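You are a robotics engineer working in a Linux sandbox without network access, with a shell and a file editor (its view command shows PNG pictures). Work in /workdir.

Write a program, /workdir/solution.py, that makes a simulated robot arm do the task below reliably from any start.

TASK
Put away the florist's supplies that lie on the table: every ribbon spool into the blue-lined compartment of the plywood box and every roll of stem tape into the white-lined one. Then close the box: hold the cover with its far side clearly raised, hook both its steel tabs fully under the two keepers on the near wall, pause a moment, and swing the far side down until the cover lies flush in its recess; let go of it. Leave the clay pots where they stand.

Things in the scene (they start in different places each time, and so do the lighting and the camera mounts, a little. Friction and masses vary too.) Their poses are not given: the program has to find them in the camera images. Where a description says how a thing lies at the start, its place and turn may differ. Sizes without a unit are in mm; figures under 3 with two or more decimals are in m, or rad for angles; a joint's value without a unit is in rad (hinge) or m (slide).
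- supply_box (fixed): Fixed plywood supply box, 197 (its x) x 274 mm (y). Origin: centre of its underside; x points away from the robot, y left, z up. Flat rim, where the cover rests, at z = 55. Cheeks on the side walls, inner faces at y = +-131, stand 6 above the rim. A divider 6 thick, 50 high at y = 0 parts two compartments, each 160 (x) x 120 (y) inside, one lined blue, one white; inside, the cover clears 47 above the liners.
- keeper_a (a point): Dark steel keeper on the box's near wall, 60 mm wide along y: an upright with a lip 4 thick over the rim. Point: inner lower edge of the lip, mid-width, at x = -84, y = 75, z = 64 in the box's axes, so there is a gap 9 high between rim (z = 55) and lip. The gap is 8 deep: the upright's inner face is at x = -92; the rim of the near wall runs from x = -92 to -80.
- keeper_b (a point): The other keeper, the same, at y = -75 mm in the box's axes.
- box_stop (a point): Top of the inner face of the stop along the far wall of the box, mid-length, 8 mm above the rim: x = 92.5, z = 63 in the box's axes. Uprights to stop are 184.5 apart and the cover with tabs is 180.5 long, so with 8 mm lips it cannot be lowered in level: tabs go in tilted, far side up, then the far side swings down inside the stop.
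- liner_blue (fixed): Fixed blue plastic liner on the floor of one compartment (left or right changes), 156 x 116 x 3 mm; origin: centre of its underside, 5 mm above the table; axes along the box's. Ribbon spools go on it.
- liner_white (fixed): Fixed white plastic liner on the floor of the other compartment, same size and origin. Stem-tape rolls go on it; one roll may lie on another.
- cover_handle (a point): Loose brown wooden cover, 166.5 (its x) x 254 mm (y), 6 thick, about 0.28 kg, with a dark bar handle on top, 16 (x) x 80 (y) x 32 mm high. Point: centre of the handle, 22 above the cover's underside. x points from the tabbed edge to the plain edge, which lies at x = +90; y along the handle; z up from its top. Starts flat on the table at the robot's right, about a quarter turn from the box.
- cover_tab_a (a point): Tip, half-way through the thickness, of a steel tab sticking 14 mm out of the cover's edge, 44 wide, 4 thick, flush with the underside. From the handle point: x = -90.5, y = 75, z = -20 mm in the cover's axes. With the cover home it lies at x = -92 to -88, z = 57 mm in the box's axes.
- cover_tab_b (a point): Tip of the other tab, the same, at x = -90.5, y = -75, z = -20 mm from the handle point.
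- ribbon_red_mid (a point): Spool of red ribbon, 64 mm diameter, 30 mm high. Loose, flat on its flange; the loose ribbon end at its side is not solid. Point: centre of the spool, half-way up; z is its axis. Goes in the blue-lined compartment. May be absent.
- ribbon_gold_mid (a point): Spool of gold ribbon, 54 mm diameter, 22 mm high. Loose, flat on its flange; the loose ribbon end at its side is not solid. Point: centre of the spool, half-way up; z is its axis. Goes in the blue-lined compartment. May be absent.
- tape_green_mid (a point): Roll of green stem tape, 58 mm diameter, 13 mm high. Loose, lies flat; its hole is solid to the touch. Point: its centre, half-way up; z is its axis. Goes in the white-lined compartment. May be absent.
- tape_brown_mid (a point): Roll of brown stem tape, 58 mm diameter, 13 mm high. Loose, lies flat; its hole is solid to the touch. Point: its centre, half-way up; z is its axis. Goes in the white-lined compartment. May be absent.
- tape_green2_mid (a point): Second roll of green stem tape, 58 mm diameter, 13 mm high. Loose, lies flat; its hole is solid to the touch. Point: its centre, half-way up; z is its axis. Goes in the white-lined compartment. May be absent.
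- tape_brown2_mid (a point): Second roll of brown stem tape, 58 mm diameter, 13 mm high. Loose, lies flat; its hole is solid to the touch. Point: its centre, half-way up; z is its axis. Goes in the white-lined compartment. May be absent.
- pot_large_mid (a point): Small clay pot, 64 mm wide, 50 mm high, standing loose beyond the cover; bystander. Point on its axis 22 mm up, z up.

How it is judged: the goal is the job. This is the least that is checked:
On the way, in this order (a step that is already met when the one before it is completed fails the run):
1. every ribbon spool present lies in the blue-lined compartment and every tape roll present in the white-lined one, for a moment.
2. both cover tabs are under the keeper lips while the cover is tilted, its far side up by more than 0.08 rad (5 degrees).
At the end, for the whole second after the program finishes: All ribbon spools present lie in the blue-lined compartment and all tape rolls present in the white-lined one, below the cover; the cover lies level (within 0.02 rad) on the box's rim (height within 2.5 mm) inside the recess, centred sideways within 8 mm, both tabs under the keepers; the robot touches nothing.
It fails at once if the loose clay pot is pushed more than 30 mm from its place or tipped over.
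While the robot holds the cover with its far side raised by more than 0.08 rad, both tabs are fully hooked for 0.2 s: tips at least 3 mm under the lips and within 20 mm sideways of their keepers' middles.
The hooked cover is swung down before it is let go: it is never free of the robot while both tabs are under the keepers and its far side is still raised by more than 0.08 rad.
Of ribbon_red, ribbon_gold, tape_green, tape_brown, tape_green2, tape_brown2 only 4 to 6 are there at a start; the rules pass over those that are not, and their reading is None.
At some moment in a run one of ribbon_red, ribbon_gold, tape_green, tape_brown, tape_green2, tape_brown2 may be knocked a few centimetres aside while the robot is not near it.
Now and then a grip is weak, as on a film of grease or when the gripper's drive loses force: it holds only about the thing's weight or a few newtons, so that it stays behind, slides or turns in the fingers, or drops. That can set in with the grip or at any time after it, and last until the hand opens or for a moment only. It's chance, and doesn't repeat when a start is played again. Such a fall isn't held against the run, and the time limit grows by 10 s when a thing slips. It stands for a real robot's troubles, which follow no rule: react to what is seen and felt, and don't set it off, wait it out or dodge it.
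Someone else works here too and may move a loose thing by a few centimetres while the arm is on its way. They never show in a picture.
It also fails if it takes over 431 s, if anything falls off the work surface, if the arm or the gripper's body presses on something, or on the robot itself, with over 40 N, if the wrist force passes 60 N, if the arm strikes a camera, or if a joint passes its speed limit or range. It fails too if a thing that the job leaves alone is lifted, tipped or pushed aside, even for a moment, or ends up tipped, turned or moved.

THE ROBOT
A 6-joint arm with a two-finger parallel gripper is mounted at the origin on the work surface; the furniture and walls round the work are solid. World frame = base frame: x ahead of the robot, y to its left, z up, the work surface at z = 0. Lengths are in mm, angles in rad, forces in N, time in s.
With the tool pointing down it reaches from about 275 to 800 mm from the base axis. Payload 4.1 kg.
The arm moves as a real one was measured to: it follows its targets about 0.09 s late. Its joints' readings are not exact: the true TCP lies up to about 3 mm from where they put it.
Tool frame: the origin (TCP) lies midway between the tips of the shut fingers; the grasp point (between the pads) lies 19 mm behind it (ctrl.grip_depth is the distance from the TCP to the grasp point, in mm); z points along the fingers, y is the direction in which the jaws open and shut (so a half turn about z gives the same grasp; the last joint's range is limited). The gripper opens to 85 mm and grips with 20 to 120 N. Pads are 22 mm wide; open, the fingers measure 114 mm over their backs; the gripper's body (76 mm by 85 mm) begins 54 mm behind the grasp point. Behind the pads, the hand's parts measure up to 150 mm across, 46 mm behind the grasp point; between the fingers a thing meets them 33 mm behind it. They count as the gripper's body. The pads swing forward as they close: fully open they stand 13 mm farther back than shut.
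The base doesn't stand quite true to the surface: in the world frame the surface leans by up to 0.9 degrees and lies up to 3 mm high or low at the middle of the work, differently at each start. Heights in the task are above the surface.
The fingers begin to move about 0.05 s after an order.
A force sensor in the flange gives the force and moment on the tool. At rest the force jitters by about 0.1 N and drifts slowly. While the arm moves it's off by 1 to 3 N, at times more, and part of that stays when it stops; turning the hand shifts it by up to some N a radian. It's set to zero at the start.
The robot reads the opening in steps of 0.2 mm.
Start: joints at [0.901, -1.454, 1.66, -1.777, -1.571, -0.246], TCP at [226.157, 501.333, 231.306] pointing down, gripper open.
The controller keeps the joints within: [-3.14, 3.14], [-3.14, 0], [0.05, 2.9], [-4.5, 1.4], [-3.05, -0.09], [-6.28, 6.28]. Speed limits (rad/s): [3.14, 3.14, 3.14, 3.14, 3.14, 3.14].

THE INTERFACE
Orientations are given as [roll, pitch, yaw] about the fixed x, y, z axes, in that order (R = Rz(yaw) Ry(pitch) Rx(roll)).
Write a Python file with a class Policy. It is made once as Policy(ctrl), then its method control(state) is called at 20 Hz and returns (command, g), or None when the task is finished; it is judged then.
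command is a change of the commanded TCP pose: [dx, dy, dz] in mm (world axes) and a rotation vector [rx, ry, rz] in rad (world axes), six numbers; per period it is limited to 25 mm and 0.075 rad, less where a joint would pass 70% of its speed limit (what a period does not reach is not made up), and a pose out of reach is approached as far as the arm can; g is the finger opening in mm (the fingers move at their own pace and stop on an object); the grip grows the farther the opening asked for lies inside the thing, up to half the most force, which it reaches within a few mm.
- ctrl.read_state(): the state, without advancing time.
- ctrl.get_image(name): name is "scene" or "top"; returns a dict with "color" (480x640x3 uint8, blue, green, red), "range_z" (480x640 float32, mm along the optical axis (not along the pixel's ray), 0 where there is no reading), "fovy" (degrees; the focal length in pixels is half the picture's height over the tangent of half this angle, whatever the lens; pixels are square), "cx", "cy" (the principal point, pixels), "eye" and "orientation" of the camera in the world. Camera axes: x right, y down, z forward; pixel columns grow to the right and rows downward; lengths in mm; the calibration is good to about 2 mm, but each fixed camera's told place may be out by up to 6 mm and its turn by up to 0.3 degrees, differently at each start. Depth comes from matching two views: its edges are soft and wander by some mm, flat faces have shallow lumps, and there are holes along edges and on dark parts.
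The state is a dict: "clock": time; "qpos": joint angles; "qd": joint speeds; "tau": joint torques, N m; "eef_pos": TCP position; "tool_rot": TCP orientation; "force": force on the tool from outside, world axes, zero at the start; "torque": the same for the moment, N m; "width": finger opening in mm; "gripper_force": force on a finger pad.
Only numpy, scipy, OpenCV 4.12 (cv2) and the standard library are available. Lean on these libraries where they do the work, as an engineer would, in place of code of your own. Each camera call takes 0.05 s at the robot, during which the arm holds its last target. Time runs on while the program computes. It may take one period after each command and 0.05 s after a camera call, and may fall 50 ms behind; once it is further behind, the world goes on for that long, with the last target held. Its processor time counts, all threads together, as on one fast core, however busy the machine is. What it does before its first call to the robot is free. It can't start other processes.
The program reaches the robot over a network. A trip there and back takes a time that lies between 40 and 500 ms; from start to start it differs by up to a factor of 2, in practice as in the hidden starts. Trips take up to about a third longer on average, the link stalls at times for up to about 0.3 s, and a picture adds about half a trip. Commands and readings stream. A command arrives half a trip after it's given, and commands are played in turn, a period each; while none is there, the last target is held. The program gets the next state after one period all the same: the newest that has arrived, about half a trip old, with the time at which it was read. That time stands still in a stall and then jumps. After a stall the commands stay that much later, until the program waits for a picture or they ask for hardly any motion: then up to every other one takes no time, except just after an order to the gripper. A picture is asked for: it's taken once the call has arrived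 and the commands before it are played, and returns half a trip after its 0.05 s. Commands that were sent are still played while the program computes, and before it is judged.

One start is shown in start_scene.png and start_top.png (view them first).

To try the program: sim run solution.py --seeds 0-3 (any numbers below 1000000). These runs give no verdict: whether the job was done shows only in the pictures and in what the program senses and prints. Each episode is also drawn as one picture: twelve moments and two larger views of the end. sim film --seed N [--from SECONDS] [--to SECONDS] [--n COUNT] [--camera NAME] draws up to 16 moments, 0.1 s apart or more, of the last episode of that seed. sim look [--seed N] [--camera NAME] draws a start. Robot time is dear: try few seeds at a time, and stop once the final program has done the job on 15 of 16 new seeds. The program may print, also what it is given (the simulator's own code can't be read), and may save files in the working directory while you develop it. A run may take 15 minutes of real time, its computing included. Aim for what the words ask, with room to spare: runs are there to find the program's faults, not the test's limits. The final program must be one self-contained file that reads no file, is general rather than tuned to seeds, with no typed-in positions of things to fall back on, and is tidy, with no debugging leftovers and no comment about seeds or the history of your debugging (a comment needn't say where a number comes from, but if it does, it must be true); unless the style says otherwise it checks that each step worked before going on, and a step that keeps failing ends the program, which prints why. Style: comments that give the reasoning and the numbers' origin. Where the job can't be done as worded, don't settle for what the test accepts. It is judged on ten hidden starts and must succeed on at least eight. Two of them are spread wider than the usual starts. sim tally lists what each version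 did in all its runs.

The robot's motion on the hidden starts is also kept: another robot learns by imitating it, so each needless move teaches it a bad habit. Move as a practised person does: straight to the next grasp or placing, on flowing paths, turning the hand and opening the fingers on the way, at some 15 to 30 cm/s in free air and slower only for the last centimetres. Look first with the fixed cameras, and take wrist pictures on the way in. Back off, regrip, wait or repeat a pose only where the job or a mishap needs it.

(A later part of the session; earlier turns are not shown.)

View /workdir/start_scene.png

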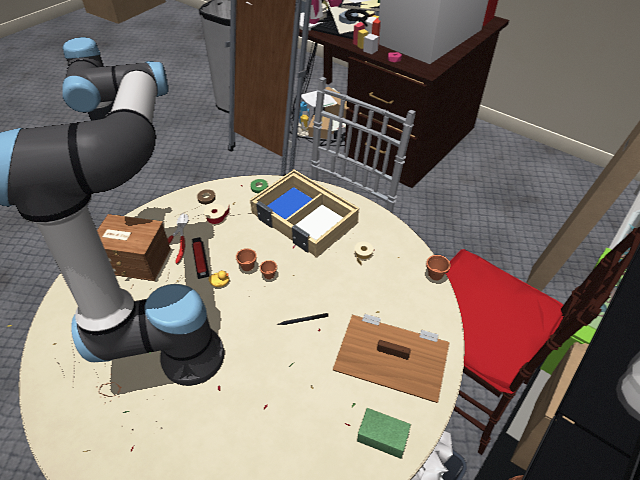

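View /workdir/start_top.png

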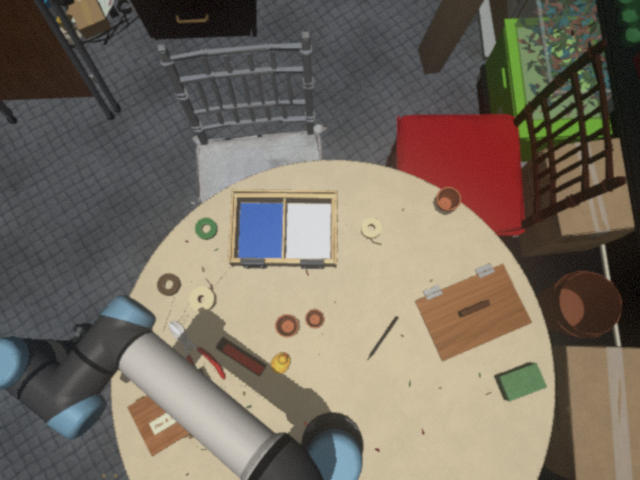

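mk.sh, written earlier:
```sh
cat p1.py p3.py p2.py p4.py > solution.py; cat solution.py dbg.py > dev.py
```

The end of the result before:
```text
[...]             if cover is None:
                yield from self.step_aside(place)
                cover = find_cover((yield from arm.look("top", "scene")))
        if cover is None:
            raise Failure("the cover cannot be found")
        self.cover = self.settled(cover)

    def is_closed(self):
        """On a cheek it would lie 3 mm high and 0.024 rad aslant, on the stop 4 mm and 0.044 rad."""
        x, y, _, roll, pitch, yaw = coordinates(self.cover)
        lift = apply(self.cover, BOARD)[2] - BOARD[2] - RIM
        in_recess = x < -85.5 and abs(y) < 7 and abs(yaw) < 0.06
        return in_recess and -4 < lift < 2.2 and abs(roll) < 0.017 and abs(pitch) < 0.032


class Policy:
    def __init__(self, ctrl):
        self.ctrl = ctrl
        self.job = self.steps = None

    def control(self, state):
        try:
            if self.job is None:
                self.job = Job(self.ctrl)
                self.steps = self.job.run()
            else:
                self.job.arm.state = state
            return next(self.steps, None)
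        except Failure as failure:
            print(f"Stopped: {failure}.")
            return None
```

```bash
cd /workdir; cat p1.py
```

```bash
cd /workdir; cat p2.py dbg.py rp.py ed.py mk.sh stress.py ends.py; ls -t data | head
```

```text
"""Put ribbon spools and stem tape into the supply box, then hook and close its cover.

Everything is planned in the box's axes (z = 0 is the table), in mm, rad, N and s.

Two facts shape the program.  The arm is stiff (45 N/mm, measured by touching the table) and
its readings come back about 0.5 s after a command, so touch can only guard moves of a few
mm/s.  And the cameras' told poses put things up to 10 mm off, while the cover has 2 mm of
room in the keepers.  So the cameras are calibrated during the job, against the box, the
cover and the blue cap on the arm's last joint, and the held cover is measured against the
box in the same pictures just before it is hooked.
"""
from collections import namedtuple
from contextlib import suppress

import cv2
import numpy as np
from numpy.linalg import inv, norm
from scipy.optimize import least_squares
from scipy.spatial.transform import Rotation

cv2.setNumThreads(1)  # the time of all threads is charged, so more of them gain nothing


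class Failure(Exception):
    """A step cannot be done; the program ends and prints why."""


# ------------------------------------------------------------------------------ geometry

def pose(xyz=(0, 0, 0), rpy=(0, 0, 0)):
    T = np.eye(4)
    T[:3, :3] = Rotation.from_euler("xyz", rpy).as_matrix()
    T[:3, 3] = xyz
    return T


def coordinates(T):
    """[x, y, z, roll, pitch, yaw] of a pose."""
    return np.r_[T[:3, 3], Rotation.from_matrix(T[:3, :3]).as_euler("xyz")]


def nudge(x):
    """Pose from a shift and a rotation vector."""
    T = np.eye(4)
    T[:3, :3] = cv2.Rodrigues(np.array(x[3:], float))[0]
    T[:3, 3] = x[:3]
    return T


def gap(A, B):
    """The nudge that takes pose A to pose B."""
    D = inv(A) @ B
    return np.r_[D[:3, 3], Rotation.from_matrix(D[:3, :3]).as_rotvec()]


def apply(T, points):
    return np.asarray(points, float) @ T[:3, :3].T + T[:3, 3]


def nearest_turn(angle, to, period=2 * np.pi):
    return angle + period * np.round((to - angle) / period)


def both_sides(shapes):
    return [[(x, side * y, z) for x, y, z in shape] for shape in shapes for side in (1, -1)]


def dotted(segments, step=4.0):
    """(point, direction) pairs along straight edges, leaving out the blurred corners."""
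    rows = []
    for a, b in np.array(segments, float):
        along = (b - a) / norm(b - a)
        rows += [(a + s * along, along) for s in np.arange(5.0, norm(b - a) - 5.0, step)]
    return np.array(rows)


# Sizes are from the task's description unless a comment says otherwise.
RIM, LINER, BOX_TOP = 55.0, 8.0, 68.0
INSIDE = np.array([80.0, 123.0])  # half sizes of the box's opening
BOX_BLOCKS = np.sort(both_sides([
    [(-92, 0, 0), (-80, 137, 55)],       # near wall
    [(80, 0, 0), (98.5, 137, 55)],       # far wall
    [(-92, 123, 0), (98.5, 137, 55)],    # side wall
    [(-80, 0, 0), (80, 3, 50)],          # divider
    [(-92, 131, 0), (98.5, 137, 61)],    # cheek
    [(92.5, 0, 0), (98.5, 137, 63)],     # stop
    [(-98.5, 45, 0), (-92, 105, 68)],    # keeper's upright
    [(-92, 45, 64), (-84, 105, 68)]]), axis=1)  # keeper's lip
BOX_EDGES = dotted(both_sides([
    [(80, 3, 55), (80, 123, 55)], [(-80, 123, 55), (80, 123, 55)],  # rim
    [(-80, 3, 55), (-80, 45, 55)], [(-92, -3, 55), (-92, 45, 55)],
    [(-80, 3, 50), (80, 3, 50)], [(-84, 45, 68), (-84, 105, 68)],   # divider, lip
    [(78, 5, 8), (78, 121, 8)], [(-78, 121, 8), (78, 121, 8)], [(-78, 5, 8), (78, 5, 8)]]))  # liner

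# The cover's frame lies on its underside, midway between the tips of the tabs: the line it
# swings about.  The board reaches from x = 14 to 180.5.
HANDLE, HANDLE_WIDTH = np.array([90.5, 0.0, 22.0]), 16.0
BOARD = np.array([97.25, 0.0, 6.0])  # middle of the top face
COVER_EDGES = dotted(both_sides([
    [(180.5, -3, 6), (180.5, 127, 6)], [(14, 127, 6), (180.5, 127, 6)],
    [(14, -3, 6), (14, 53, 6)], [(14, 97, 6), (14, 127, 6)]]))

# The holes' radii were read off the pictures.  "bite" is how far below its top the fingertips
# hold a thing; on a roll that leaves them 5 mm above the table, twice the calibration's error.
Kind = namedtuple("Kind", "name radius height hole bite spool")
TAPE = Kind("tape roll", 29.0, 13.0, 12.5, 8.0, False)
GOLD = Kind("gold spool", 27.0, 22.0, 9.5, 10.0, True)
RED = Kind("red spool", 32.0, 30.0, 9.5, 10.0, True)
# floor and top: heights of its lowest and highest point.  lean: its tilt as a rotation vector.
Item = namedtuple("Item", "kind xy floor top score lean", defaults=(0.0, np.zeros(2)))

# The blue cap of the last joint as three circles round the tool's axis (radius, distance
# behind the TCP, slant), fitted to pictures of the arm and to touches of the box and cover.
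_A = np.linspace(0, 2 * np.pi, 72, endpoint=False)
CAP = np.vstack([np.c_[r * np.cos(_A), r * np.sin(_A), slant * np.cos(_A) - behind]
                 for r, behind, slant in ((32.0, 328.6, 0), (35.7, 322.1, 0), (39.0, 298.2, 15.4))])
CAP_MIDDLE = np.array([0.0, 0.0, -315.0])
COMPASS = np.c_[np.cos(_A[::3]), np.sin(_A[::3])]


def behind_box(eye, points):
    """Which points the box hides from the eye (ray against each block's slabs)."""
    a, b = ((BOX_BLOCKS[:, None, i] + inset - points) / (eye - points) for i, inset in ((0, 0.3), (1, -0.3)))
    enter, leave = np.minimum(a, b).max(2), np.maximum(a, b).min(2)
    return ((enter < leave) & (leave > 0)).any(0)


# ------------------------------------------------------------------------------- pictures

def sample(image, uv, how=cv2.INTER_LINEAR):
    return cv2.remap(image, uv.astype(np.float32), None, how)


class Camera:
    """A fixed camera with its estimated pose and the scale error of its depth."""

    def __init__(self, image):
        self.focal = image["range_z"].shape[0] / 2 / np.tan(np.radians(image["fovy"]) / 2)
        self.centre = np.array([image["cx"], image["cy"]])
        self.told = pose(image["eye"], image["orientation"])
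        self.pose = self.told
        self.depth_scale = 1.0

    def local(self, points):
        return (points - self.pose[:3, 3]) @ self.pose[:3, :3]

    def project(self, points):
        q = self.local(points)
        return q[..., :2] / q[..., 2:] * self.focal + self.centre


class View:
    """One picture."""

    def __init__(self, camera, image):
        self.camera = camera
        self.colour = image["color"].astype(np.float32)
        self.depth = np.where(image["range_z"] > 0, image["range_z"], np.float32("nan"))
        # Depth is soft and holed along edges, so whatever is in front counts as 3 pixels wider.
        self.front = cv2.erode(np.nan_to_num(self.depth, nan=1e4), np.ones((7, 7), np.uint8))

    def cloud(self):
        c = self.camera
        z = self.depth * np.float32(c.depth_scale)
        u, v = (((np.arange(n) - mid) / c.focal).astype(np.float32) for n, mid in zip(z.shape[::-1], c.centre))
        return cv2.transform(cv2.merge([u * z, v[:, None] * z, z]), c.pose[:3])

    def hidden(self, points, margin):
        """Which points lie more than margin behind what the camera sees there."""
        front = sample(self.front, self.camera.project(points)[:, None], cv2.INTER_NEAREST)[:, 0]
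        return front * self.camera.depth_scale < self.camera.local(points)[:, 2] - margin


def blobs(mask, least):
    """Masks of the connected parts with at least this many pixels, largest first."""
    _, labels, stats, _ = cv2.connectedComponentsWithStats(mask.astype(np.uint8))
    area = stats[1:, cv2.CC_STAT_AREA]
    return [labels == 1 + k for k in np.argsort(-area) if area[k] >= least]


def fit_plane(points, limits):
    """Pose of the plane through most of the points, dropping outliers at each limit in turn."""
    A, keep = np.c_[points[:, :2], np.ones(len(points))], np.ones(len(points), bool)
    for limit in limits:
        c = np.linalg.lstsq(A[keep], points[keep, 2], rcond=None)[0]
        keep = abs(points[:, 2] - A @ c) < limit
    return pose((0, 0, c[2]), (np.arctan(c[1] / np.hypot(1, c[0])), -np.arctan(c[0]), 0))


def fit_rectangle(points):
    """Centre, sorted side lengths and direction of the short side of the enclosing rectangle."""
    centre, size, angle = cv2.minAreaRect(np.array(points[:, :2], np.float32, order="C"))
    return centre, np.sort(size), np.radians(angle + 90 * (size[0] > size[1]))


# ---------------------------------------------------------------------------- edge fitting

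STEP = 0.25  # pixels between samples across an edge


def profiles(view, uv, normal, reach):
    """Offsets within reach along each normal, and the colour change over one pixel at each."""
    s = np.arange(-reach - 0.5, reach + 0.5 + STEP / 2, STEP)
    colour = sample(view.colour, uv[:, None] + s[:, None] * normal[:, None], cv2.INTER_CUBIC)
    return s[2:-2], colour[:, 4:] - colour[:, :-4]


def peaks(s, strength):
    """Sub-pixel place of each row's peak, and whether it is an edge at all."""
    k, best = strength.argmax(1), strength.max(1)
    weight = np.maximum(strength - 0.7 * best[:, None], 0) * (abs(s - s[k, None]) <= 1) + 1e-9
    return weight @ s / weight.sum(1), (k > 0) & (k < len(s) - 1) & (best > 15)  # noise is under 15


def edge_normals(camera, T, edges):
    """Pixels and normals of a model's edges, and how a nudge of T moves them along the normals."""
    uv = camera.project(apply(T, edges[:, 0]))
    along = camera.project(apply(T, edges.sum(1))) - uv
    normal = along[:, ::-1] * [1, -1] / norm(along, axis=1, keepdims=True)
    moved = [camera.project(apply(T @ nudge(d), edges[:, 0])) - uv for d in 1e-3 * np.eye(6)]
    return uv, normal, 1e3 * np.einsum("knj,nj->nk", moved, normal)


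def search_edges(view, T, edges):
    """Slide and turn T in its own plane to where its edges meet the most contrast.

    The box has parallel edges 2 pixels apart, so a local fit alone would catch the wrong ones.
    The range, 16 mm and 0.03 rad, covers the cameras' disagreement.
    """
    uv, normal, jacobian = edge_normals(view.camera, T, edges[::2])
    s, change = profiles(view, uv, normal, 10)
    shifts = np.arange(-16, 17, 2.0)
    trials = np.stack(np.meshgrid(shifts, shifts, 0, 0, 0, np.linspace(-0.03, 0.03, 7)), -1).reshape(-1, 6)
    k = np.clip(np.rint((trials @ jacobian.T - s[0]) / STEP).astype(int), 0, len(s) - 1)
    return T @ nudge(trials[np.sqrt(norm(change, axis=2))[np.arange(len(uv)), k].sum(1).argmax()])


def measure_edges(view, T, edges, reach):
    """For the edges found: model points, pixels found, normals, offsets, offsets' Jacobian."""
    uv, normal, jacobian = edge_normals(view.camera, T, edges)
    s, change = profiles(view, uv, normal, reach)
    offset, ok = peaks(s, norm(change, axis=2))
    return edges[ok, 0], (uv + offset[:, None] * normal)[ok], normal[ok], offset[ok], jacobian[ok]


def robust_solve(A, b):
    """Linear fit in units of each row's expected error, discounting rows far beyond that."""
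    return least_squares(lambda x: A @ x - b, np.zeros(A.shape[1]), lambda x: A,
                         loss="soft_l1", x_scale="jac", ftol=1e-4).x


EDGE_ERROR = 0.3  # pixels: the scatter of edge points about a good fit


def fit_flat(view, T, edges):
    """Refine the place and turn of a thing that lies flat on the table."""
    T = search_edges(view, T, edges)
    for reach in (2, 1.5, 1.5):
        *_, offset, jacobian = measure_edges(view, T, edges, reach)
        x, y, yaw = robust_solve(jacobian[:, [0, 1, 5]] / EDGE_ERROR, offset / EDGE_ERROR)
        T = T @ pose((x, y, 0), (0, 0, yaw))
    return T


# ------------------------------------------------------------------------- box and cover

def find_table(view):
    """The surface: the plane within reach that lies near z = 0 of the robot."""
    p = view.cloud()[::3, ::3].reshape(-1, 3)
    return fit_plane(p[(abs(p[:, 2]) < 30) & (norm(p[:, :2], axis=1) < 800) & (p[:, 0] > 0)], (10, 6, 4, 4, 4))


def find_box(view):
    """Rough pose of the box (the walls round the blue liner) and the side (+-1) of that liner."""
    p, (b, g, r) = view.cloud(), cv2.split(view.colour)
    for liner in blobs((b > 1.5 * r) & (b > 1.15 * g) & (abs(p[..., 2] - LINER) < 10), 500):
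        middle = p[liner].mean(0)
        # The farthest corner of the box is 225 from a liner's middle.
        high = (abs(p[..., 2] - 58) < 14) & (norm(p[..., :2] - middle[:2], axis=2) < 240)
        for walls in blobs(cv2.dilate(high.astype(np.uint8), None), 500):
            centre, size, yaw = fit_rectangle(p[walls & high])
            if (abs(size - (197, 274)) < 25).all():
                T = pose((*centre, 0), (0, 0, nearest_turn(yaw, np.arctan2(*centre[::-1]), np.pi)))
                return T, np.sign(apply(inv(T), middle)[1])
    raise Failure("the box is not in the top picture")


def is_cover_brown(colour):
    """The cover's red is about 1.5 times its green; plywood and table stay under 1.2, pots pass 1.7."""
    b, g, r = np.moveaxis(colour, -1, 0)
    return (r > 1.3 * g) & (r < 1.75 * g) & (g > 1.1 * b)


def board_depths(view, T):
    """Measured points (in the cover's frame) of what lies close to the board's top face."""
    q = apply(inv(T), view.cloud()[::2, ::2][is_cover_brown(view.colour[::2, ::2])])
    dx, dy, dz = abs(q - BOARD).T
    # Depth is soft for some 12 mm at the board's edges and round the handle.
    return q[(dx < 72) & (dy < 115) & (dz < 20) & ((abs(q[:, 0] - HANDLE[0]) > 24) | (dy > 56))]


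def board_outline(view, T):
    """How far outside the pose T the board's outline lies (pixels), and the Jacobian of that.

    Brightness would mislead: gaps, shadows and the box's edges lie close by.  But red less 1.15
    green is large on the board and near zero on plywood, lit or not.  Summing it across the edge
    gives the board's extent, whatever the blur.  The darker side face, where it shows, adds about
    0.3 of its width (fitted to pictures).
    """
    dots = apply(T, COVER_EDGES[:, 0])
    uv, normal, jacobian = edge_normals(view.camera, T, COVER_EDGES)
    seen = ~view.hidden(dots, 45) & ~behind_box(view.camera.pose[:3, 3], dots + (0, 0, 1))
    outward = np.sign(((uv - view.camera.project(apply(T, BOARD))) * normal).sum(1, keepdims=True))
    normal, jacobian = outward * normal, outward * jacobian
    side = np.maximum(((view.camera.project(dots - 6 * T[:3, 2]) - uv) * normal).sum(1), 0)
    across = side[:, None] / 2 + np.arange(-3, 3 + STEP / 2, STEP)
    colour = sample(view.colour, uv[:, None] + across[..., None] * normal[:, None])
    brown = colour[..., 2] - 1.15 * colour[..., 1]
    inside, outside = brown[:, :4].mean(1, keepdims=True), brown[:, -4:].mean(1, keepdims=True)
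    share = np.clip((brown[:, 4:-4] - outside) / np.maximum(inside - outside, 1), 0, 1)
    offset = across[:, 4] + STEP * (share.sum(1) - 0.5) - 0.3 * side
    seen &= (inside - outside)[:, 0] > 12
    return offset[seen], jacobian[seen]


def track_cover(views, guess):
    """Pose of the cover, partly hidden or not, up to 60 mm and 0.4 rad from a guess.  None if not seen.

    Depth gives its plane, the brown area its rough place in that plane, the edges the rest.
    """
    T = guess
    for _ in range(2):
        points = np.vstack([board_depths(view, T) for view in views])
        if len(points) < 150:
            return None
        T = T @ fit_plane(points, (12, 8, 5, 4)) @ pose((0, 0, -BOARD[2]))

    cell = 3.0
    x, y = np.meshgrid(*[np.arange(-75, 76) * cell] * 2, indexing="ij")
    grid = apply(T, np.dstack([x, y, 0 * x]) + BOARD)
    votes = np.zeros(x.shape, np.float32)  # +1 brown, -1 not brown, 0 hidden
    for view in views:
        brown = is_cover_brown(sample(view.colour, view.camera.project(grid)))
        votes += np.where(brown, 1, -1) * ~view.hidden(grid.reshape(-1, 3), 45).reshape(x.shape)
    outside = np.maximum(abs(x) - 83.25, abs(y) - 127)[20:-20, 20:-20]
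    template = (np.clip(-outside / cell, -1, 1) * (abs(outside) < 25)).astype(np.float32)
    trials = []
    for yaw in np.linspace(-0.4, 0.4, 21):
        turned = cv2.warpAffine(template, cv2.getRotationMatrix2D((55, 55), np.degrees(yaw), 1), template.shape)
        _, match, _, (j, i) = cv2.minMaxLoc(cv2.matchTemplate(votes, turned, cv2.TM_CCORR))
        trials.append((match, (i - 20) * cell, (j - 20) * cell, yaw))
    match, dx, dy, yaw = max(trials)
    if match < 0.25 * abs(template).sum():
        return None
    T = T @ pose(BOARD + (dx, dy, 0), (0, 0, yaw)) @ pose(-BOARD)

    depths = [apply(T, board_depths(view, T)) for view in views]
    for _ in range(4):
        A, b = [], []
        for view, points, own in zip(views, depths, np.eye(len(views))):
            offset, jacobian = board_outline(view, T)
            # Blur and glare move a whole outline in or out; that is one more unknown for each view.
            A.append(np.c_[jacobian, np.tile(own, (len(offset), 1))] / EDGE_ERROR)
            b.append(offset / EDGE_ERROR)
            A.append(np.r_[np.zeros(6), own][None] / 0.2)
            b.append([0])
            # Depth's lumps are about 1.5 mm high and far wider than a pixel, hence the low weight.
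            x, y, z = apply(inv(T), points).T
            A.append(np.c_[0 * x, 0 * x, 0 * x + 1, y, -x, np.zeros((len(x), 1 + len(views)))] / 4)
            b.append((z - BOARD[2]) / 4)
        T = T @ nudge(robust_solve(np.vstack(A), np.concatenate(b))[:6])
    return T


def find_cover(views):
    """Pose of the cover, level or not, without a guess: the brown plane of its size.  None if not seen."""
    for view in views:
        p = view.cloud()
        for board in blobs(is_cover_brown(view.colour) & (abs(p[..., 2] - 60) < 70), 1500):
            plane = fit_plane(p[board], (20, 10, 6, 5))
            q = apply(inv(plane), p[board])
            centre, size, yaw = fit_rectangle(q[abs(q[:, 2]) < 5])
            if (abs(size - (185, 270)) > 50).any():  # 166.5 x 254, perhaps with a brown neighbour
                continue
            cover = track_cover(views, plane @ pose((*centre, 0), (0, 0, yaw)) @ pose(-BOARD))
            if cover is not None:
                # The tabs' steel straps reach some 10 mm onto the board: that edge is the less brown.
                straps = np.stack(np.meshgrid([19, 22], [-85, -75, -65, 65, 75, 85], 6), -1).reshape(-1, 3)
                options = [cover, cover @ pose(BOARD, (0, 0, np.pi)) @ pose(-BOARD)]
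                colours = [sample(view.colour, view.camera.project(apply(T, straps))[None])[0].mean(0) for T in options]
                return options[np.argmax([b / r for b, _, r in colours])]
    return None


# ---------------------------------------------------------------------------- calibration

class Calibration:
    """Where the two cameras and the robot are, in the box's axes.

    One least-squares fit over: the told camera poses, the table's plane in each depth picture,
    the edges of box and cover in both first pictures, and all sightings of the wrist cap.  The
    sightings tie the cameras to the real hand, errors of the joint readings included.
    """
    TOLD_ERROR = np.r_[[3.0] * 3, [0.0025] * 3]  # half the stated bounds, 6 mm and 0.3 degrees
    SCALE_ERROR = 0.006  # depth scales found by this fit scatter by about this much
    PLANE_ERROR, CAP_ERROR = 0.4, 0.25  # mm, pixels
    EDGE_WEIGHT = 0.2  # neighbouring edge points share their errors; some 25 count as one
    UNIT = np.r_[1, 1, 1, 1e-3, 1e-3, 1e-3]

    def __init__(self, views):
        self.cameras = [view.camera for view in views]
        for view in views:
            view.camera.pose = inv(find_table(view)) @ view.camera.told
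        box, self.blue_side = find_box(views[0])
        seen = [BOX_EDGES[~behind_box(apply(inv(box), c.pose[:3, 3]), BOX_EDGES[:, 0])] for c in self.cameras]
        for view, edges in zip(views, seen):
            box = fit_flat(view, box, edges)
            view.camera.pose = inv(box) @ view.camera.pose
        cover = find_cover(views)
        if cover is None:
            raise Failure("the cover is not in the pictures")
        self.cover = pose((*cover[:2, 3], 0), (0, 0, coordinates(cover)[5]))
        self.world = self.cameras[0].told @ inv(self.cameras[0].pose)  # the box in the robot's axes

        table = np.array([[0, 350, 0], [0, -350, 0], [-500, -300, 0], [-300, 100, 0.0]])
        self.planes = [camera.local(table) for camera in self.cameras]
        self.edges = [(measure_edges(view, np.eye(4), edges, 1.5)[:3],
                       measure_edges(view, fit_flat(view, self.cover, COVER_EDGES), COVER_EDGES, 1.5)[:3])
                      for view, edges in zip(views, seen)]
        self.sightings = [np.empty((0, 5)) for _ in views]  # the cap in the robot's axes, its pixel
        self.solve()

    def solve(self):
        poses, world, cover = [camera.pose for camera in self.cameras], self.world, self.cover

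        def residuals(x):
            self.world = world @ nudge(x[14:20] * self.UNIT)
            self.cover = cover @ nudge([x[20], x[21], 0, 0, 0, 1e-3 * x[22]])
            rows = []
            for i, camera in enumerate(self.cameras):
                camera.pose = poses[i] @ nudge(x[6 * i:6 * i + 6] * self.UNIT)
                camera.depth_scale = 1 + x[12 + i] * self.SCALE_ERROR
                rows += [x[12 + i:13 + i], gap(camera.told, self.world @ camera.pose) / self.TOLD_ERROR,
                         apply(camera.pose, self.planes[i] * camera.depth_scale)[:, 2] / self.PLANE_ERROR]
                for T, (points, uv, normal) in zip((np.eye(4), self.cover), self.edges[i]):
                    miss = ((camera.project(apply(T, points)) - uv) * normal).sum(1) / EDGE_ERROR
                    rows.append(self.EDGE_WEIGHT * miss / (1 + miss ** 2 / 2) ** 0.25)  # outliers count less
                caps = self.sightings[i]
                miss = (camera.project(apply(inv(self.world), caps[:, :3])) - caps[:, 3:]).ravel() / self.CAP_ERROR
                rows.append(miss / (1 + miss ** 2 / 8) ** 0.25)
            return np.concatenate(rows)

        start = np.zeros(23)
        start[12:14] = [(camera.depth_scale - 1) / self.SCALE_ERROR for camera in self.cameras]
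        residuals(least_squares(residuals, start, method="lm", ftol=1e-3, x_scale=1.0).x)

    def sight_cap(self, view, link):
        """Find the cap's outline, given the pose of its link in the robot's axes.  True if seen."""
        camera, T = view.camera, inv(self.world) @ link
        uv = camera.project(apply(T, CAP))
        outline, shift = uv[(uv @ COMPASS.T).argmax(0)], np.zeros(2)
        for reach in (9, 4, 2.5, 2.5):
            s, change = profiles(view, outline + shift, COMPASS, reach)
            offset, ok = peaks(s, change[..., 2] - change[..., 0])  # where blue falls against red
            if ok.sum() < len(ok) / 2:
                return False
            step = robust_solve(COMPASS[ok] / EDGE_ERROR, offset[ok] / EDGE_ERROR)
            shift += step
        if (ok & (abs(offset - COMPASS @ step) < 1)).mean() < 0.75:
            return False
        i = self.cameras.index(camera)
        row = np.r_[apply(link, CAP_MIDDLE), camera.project(apply(T, CAP_MIDDLE)) + shift]
        self.sightings[i] = np.vstack([self.sightings[i], row])
        return True


# ----------------------------------------------------------------------- spools and rolls

CELL = 2.0  # mm per cell of the plan views; a pixel covers about 3 mm of table


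def rings(view, height, kind, floor, low, high):
    """Items of one kind that stand on the level floor between the plan corners low and high.

    The picture is redrawn in plan at the level of the item's top, which makes that face a
    true ring from either camera.  A ring is scored by edges that follow its outline and its hole
    (which shadows hardly disturb) and by standing at the right height.
    """
    top, eye = floor + kind.height, view.camera.pose[:3, 3]
    foot = (eye[:2] - np.add(low, high) / 2) * kind.height / (eye[2] - floor)  # where its underside appears
    n = int((kind.radius + abs(foot).max()) / CELL) + 2
    x, y = np.meshgrid(*(np.arange(a - n * CELL, b + n * CELL, CELL) for a, b in zip(low, high)), indexing="ij")
    uv = view.camera.project(np.dstack([x, y, np.full_like(x, top)]))
    colour, z = sample(view.colour, uv), sample(height, uv, cv2.INTER_NEAREST)
    logs = cv2.log(colour + 20)
    gx, gy = (cv2.Sobel(logs, cv2.CV_32F, *order, scale=1 / 8) for order in ((0, 1), (1, 0)))
    xx, yy, xy = (cv2.transform(a * b, np.ones((1, 3))) for a, b in ((gx, gx), (gy, gy), (gx, gy)))
    total = xx + yy + 0.04 ** 2  # a slope of 4 % a cell counts as half an edge

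    # Kernels, with plan offsets as complex numbers; an edge's direction enters as twice its angle.
    cells = CELL * (np.arange(-n, n + 1)[:, None] + 1j * np.arange(-n, n + 1))
    foot = complex(*foot)
    near = (cells * foot.conjugate()).real > 0

    def arc(offsets, radius, part=True):
        weight = np.maximum(1 - abs(abs(offsets) - radius) / CELL, 0) * part
        return weight / weight.sum() * np.exp(2j * np.angle(offsets))

    outline = (0.3 * arc(cells, kind.radius, ~near) + 0.2 * arc(cells, kind.radius, near) + 0.3 * arc(cells, kind.hole)
               + 0.2 * arc(cells - foot, kind.radius, ((cells - foot) * foot.conjugate()).real > 0))
    face = (abs(cells) > kind.hole + 3) & (abs(cells) < kind.radius - 3)
    edged = cv2.filter2D((xx - yy) / total, -1, outline.real.copy()) + cv2.filter2D(2 * xy / total, -1, outline.imag.copy())
    # Soft depth edges make a ring this narrow read about 2 mm low.
    level = cv2.filter2D(np.nan_to_num(np.exp(-((z - top + 2) / 7) ** 2), nan=0.3), -1, face / face.sum())
    score = np.maximum(edged + 0.15, 0) * level
    best = (score > (0.3 if floor else 0.2)) & (score == cv2.dilate(score, np.ones((21, 21), np.uint8)))
    found = []
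    for i, j in np.argwhere(best[n:-n, n:-n]) + n:
        patch, peak = np.s_[i - n:i + n + 1, j - n:j + n + 1], np.s_[i - 1:i + 2, j - 1:j + 2]
        if edged[i, j] > (0.18 if kind.spool else 0.38) and looks_like(
                kind, colour[patch][face], colour[patch][abs(cells) < kind.hole - 1], floor == 0):
            weight = np.maximum(score[peak] - score[peak].mean(), 0)
            xy = np.array([np.average(g[peak], weights=weight) for g in (x, y)])
            found.append(Item(kind, xy, floor, top, score[i, j]))
    return found


def looks_like(kind, face, hole, on_table):
    """Whether the colours of a ring's face and hole suit this kind; limits read off pictures."""
    blue, green, red = flange = face.mean(0)
    if not kind.spool:  # green or dull brown round a lighter hole, and no clay-red: a pot is a ring too
        both = np.vstack([face, hole])
        return (red < 1.45 * green and 0.45 * red < blue < 1.1 * green and hole.mean() > 0.9 * face.mean()
                and np.mean(hole[:, 2] > 1.42 * hole[:, 1]) < 0.3 and np.mean(both[:, 2] > 1.6 * both[:, 1]) < 0.1)
    # A cream flange, and the ribbon as the darkest part of the hole: gold keeps its green, red loses
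    # it.  In the box the blue liner tints the hole, but there the outline tells the two apart.
    b, g, r = hole[np.argsort(hole.sum(1))[:len(hole) // 4]].mean(0) / flange
    return (0.85 * green < red < 1.26 * green and blue > 0.55 * red and b + g + r < 2.2
            and not (on_table and (r * b > 1.1 * g * g) != (kind is RED)))


def strongest(items):
    """Of detections that overlap, keep the best."""
    kept = []
    for item in sorted(items, key=lambda item: -item.score):
        if all(norm(item.xy - other.xy) > 40 for other in kept):
            kept.append(item)
    return kept
```

```text


# --------------------------------------------------------------------------------- motion

PERIOD = 0.05
FLIP = pose(rpy=(np.pi, 0, 0))  # the "hand" frame is the tool's with z up: its jaws close along y
FAST, NEAR = 280.0, 90.0  # mm/s in free air and for the last centimetres
ACCELERATION = 800.0
# In paths a radian counts as 240 mm, so the hand turns at under 1.2 rad/s (the limit is 1.5).
SCALE = np.array([1, 1, 1, 240, 240, 240.0])

# A path's waypoint: coordinates, top speed on the way there, radius of the rounded corner,
# and the opening to ask for on passing it.
Way = namedtuple("Way", "at speed blend opening", defaults=(FAST, 0.0, None))


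def lifted(at, height):
    """The same coordinates, at least this high."""
    return np.r_[at[:2], max(at[2], height), at[3:]]


def tip_rise(opening):
    """How far the fingertips stand behind the TCP; measured by touching the table."""
    return np.interp(opening, [16, 58, 72, 85], [0.1, 4.8, 8.5, 13.2])


def trajectory(start, ways):
    """Coordinates for each period along a path with rounded corners, and the leg each lies on."""
    corners = np.array([start] + [way.at for way in ways]) * SCALE
    lengths = norm(np.diff(corners, axis=0), axis=1) + 1e-9
    points, legs = [corners[:1]], [0]
    for k, way in enumerate(ways):
        here = corners[k + 1]
        if way.blend and k + 1 < len(ways):
            # A corner may take all of a leg whose other end is not rounded, else half.
            share = [0.5 if 0 <= j < len(ways) - 1 and ways[j].blend else 1.0 for j in (k - 1, k + 1)]
            a, b = (here + (corners[j + side] - here) * min(way.blend / lengths[j], part)
                    for j, side, part in ((k, 0, share[0]), (k + 1, 1, share[1])))
            u = np.linspace(0, 1, 40)[:, None]
            points += [np.linspace(points[-1][-1], a, 40), (1 - u) ** 2 * a + 2 * u * (1 - u) * here + u ** 2 * b]
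            legs += [k] * 60 + [k + 1] * 20
        else:
            points.append(np.linspace(points[-1][-1], here, 40))
            legs += [k] * 40
    points, legs = np.vstack(points), np.array(legs)
    moved = np.r_[True, norm(np.diff(points, axis=0), axis=1) > 1e-6]
    points, legs = points[moved], legs[moved]
    if len(points) < 3:
        return np.empty((0, 6)), []
    steps = np.diff(points, axis=0)
    ds = norm(steps, axis=1)
    s = np.r_[0, np.cumsum(ds)]
    bend = norm(np.diff(steps / ds[:, None], axis=0), axis=1) / np.minimum(ds[1:], ds[:-1])
    # Squared speed: within each leg's limit and the bends', then within reach of both neighbours.
    v2 = np.r_[0, np.minimum(np.array([way.speed for way in ways])[legs[1:-1]] ** 2, 1.5 * ACCELERATION / (bend + 1e-9)), 0]
    gain = 2 * ACCELERATION * s
    v = np.sqrt(np.maximum(np.minimum(np.minimum.accumulate(v2 - gain) + gain,
                                      np.minimum.accumulate((v2 + gain)[::-1])[::-1] - gain), 0))
    t = np.r_[0, np.cumsum(2 * ds / (v[1:] + v[:-1]))]
    along = np.interp(np.arange(-PERIOD, t[-1] + 2 * PERIOD, PERIOD), t, s)
    along = np.convolve(along, [0.25, 0.5, 0.25], "valid")  # takes the jerk out
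    along[-1] = s[-1]
    at = np.column_stack([np.interp(along, s, column) for column in points.T]) / SCALE
    return at, legs[np.minimum(np.searchsorted(s, along), len(s) - 1)]


# ---- development harness
import pickle,time,os
np.set_printoptions(precision=2,suppress=True,linewidth=220)
_P=Policy
class Ctl:
    def __init__(s,c,rec): s.c=c;s.rec=rec
    def read_state(s): return s.c.read_state()
    def get_image(s,n):
        im=s.c.get_image(n);s.rec(('img',n,im,s.c.read_state()));return im
_tc=track_cover
def track_cover(views,guess):
    T=_tc(views,guess)
    f=lambda T:None if T is None else (coordinates(T)*[1,1,1,1e3,1e3,1e3]).round(1)
    if POL.job: print(' cover %.1f'%(POL.job.arm.state['clock'] if POL.job else 0),len(views),f(guess),'->',f(T))
    return T
_up=Table.update
def up(s,v,lo,hi):
    b=list(s.items);r=_up(s,v,lo,hi)
    fm=lambda L:' '.join('%s(%.0f,%.0f,%.0f|%.2f)'%(i.kind.name[0],*i.xy,i.floor,i.score) for i in L)
    new=[i for i in s.items if not any(o.kind is i.kind and norm(o.xy-i.xy)<4 and o.floor==i.floor for o in b)]
    old=[i for i in b if not any(o.kind is i.kind and norm(o.xy-i.xy)<4 and o.floor==i.floor for o in s.items)]
    if new or old: print(' upd %.1f'%(POL.job.arm.state['clock'] if POL.job else 0),'+',fm(new),'-',fm(old),[k.name for k in s.missing])
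    return r
Table.update=up
_g=Table.gone
def gone(item,view,height,found):
    r=_g(item,view,height,found)
    if not r and not in_box(item.xy): print('  unseen',item.kind.name,item.xy)
    return r
Table.gone=staticmethod(gone)
_mv=Arm.move
def mv(s,ways,held=np.eye(4),touch=None):
    try: yield from _mv(s,ways,held,touch)
    except Blocked as b:
        print('  touch %.1f'%s.state['clock'],touch,coordinates(s.hand()@held)*[1,1,1,1e3,1e3,1e3]);raise
Arm.move=mv
class Policy(_P):
    def __init__(s,ctrl):
        global POL;POL=s
        s.name='data/r_%d.pkl'%(time.time_ns()%10**12);s.f=open(s.name,'wb');print(s.name)
        super().__init__(Ctl(ctrl,s.rec))
    def rec(s,x):
        if x[0]=='img':
            s.n=getattr(s,'n',0)+1;fn=s.name[:-4]+'_%d.img'%s.n;pickle.dump(x,open(fn,'wb'));x=('ref',fn)
        pickle.dump(x,s.f);s.f.flush()
    def control(s,st):
        r=super().control(st)
        if s.job:s.rec(('tick',st,coordinates(s.job.arm.hand()),s.job.arm.opening,s.job.arm.calibration.world))
        return r
from rl import *
import sys,solution as S
np.set_printoptions(precision=1,suppress=True)
L=rl(sys.argv[1]);I=iter([x for x in L if x[0]=='img']);T=[x[1] for x in L if x[0]=='tick']
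class C:
    def get_image(s,n): s.x=next(I);assert s.x[1]==n;return s.x[2]
    def read_state(s): return s.x[3]
c=S.Job.choose
def ch(s,items):
    r=c(s,items);print('%.1f'%s.arm.state['clock'],'choose',r.kind.name,r.xy,r.floor,r.top,r.lean,[(i.kind.name[0],i.xy.round(),round(i.top),i.lean.any()) for i in s.table.items]);return r
S.Job.choose=ch
p=S.Policy(C())
for st in T[:int(sys.argv[2])]: p.control(st)
def edit(fn,*pairs):
    s=open(fn).read()
    for a,b in pairs:
        if isinstance(a,tuple):
            i=s.index(a[0]);j=s.index(a[1],i);s=s[:i]+b+s[j:]
        else:
            assert s.count(a)==1,(s.count(a),a);s=s.replace(a,b)
    open(fn,'w').write(s)
cat p1.py p3.py p2.py p4.py > solution.py; cat solution.py dbg.py > dev.py
(cat dev.py; echo "MODE='item'"; cat stress.py) > st_item.py; (cat dev.py; echo "MODE='cover';COV=(20,60)"; cat stress.py) > st_cover.py


_P2=Policy
class Policy(_P2):
    def __init__(s,c):
        super().__init__(c);s.rng=np.random.default_rng(time.time_ns());s.left=0;s.plan=None;s.n_item=0;s.n_cov=0
    def control(s,st):
        r=super().control(st)
        if r is None:return r
        a=s.job.arm;h=a.hand()[:3,3]
        if a.least_width==0: s.plan=None
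        elif s.plan is None:
            s.t=0
            if a.least_width>20: s.plan=('y',s.rng.uniform(60,190)) if MODE=='item' and s.n_item<2 else 'no'
            else: s.plan=('t',s.rng.integers(*COV)) if MODE=='cover' and s.n_cov<1 else 'no'
        else:
            s.t+=1
            if s.plan!='no' and ((s.plan[0]=='y' and h[2]>70 and abs(h[1])<s.plan[1]) or (s.plan[0]=='t' and s.t>s.plan[1])):
                s.n_item+=s.plan[0]=='y';s.n_cov+=s.plan[0]=='t';s.left=6;s.w=st['width']+8;s.plan='no';print('  DROP %.1f'%st['clock'],h)
        if s.left: s.left-=1;return r[0],s.w
        return r
import cv2,sys,glob,numpy as np,os
T=[]
for s in range(int(sys.argv[1]),int(sys.argv[2])+1):
    im=cv2.imread(max(glob.glob('pics/film_*_%d.png'%s),key=os.path.getmtime));t=np.hstack([im[790:1060,90:510],cv2.resize(im[820:955,830:1010],None,fx=2,fy=2,interpolation=cv2.INTER_CUBIC)]);cv2.putText(t,str(s),(4,20),0,.7,(0,255,255),2);T.append(t)
T+=[T[0]*0]*(len(T)%2);cv2.imwrite('a.png',np.vstack([np.hstack(T[i:i+2]) for i in range(0,len(T),2)]))
r_700233845080.pkl
r_700233845080_30.img
r_700233845080_29.img
r_700233845080_28.img
r_700233845080_27.img
r_700233845080_26.img
r_700233845080_25.img
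r_700233845080_24.img
r_700233845080_23.img
r_700233845080_22.img
```

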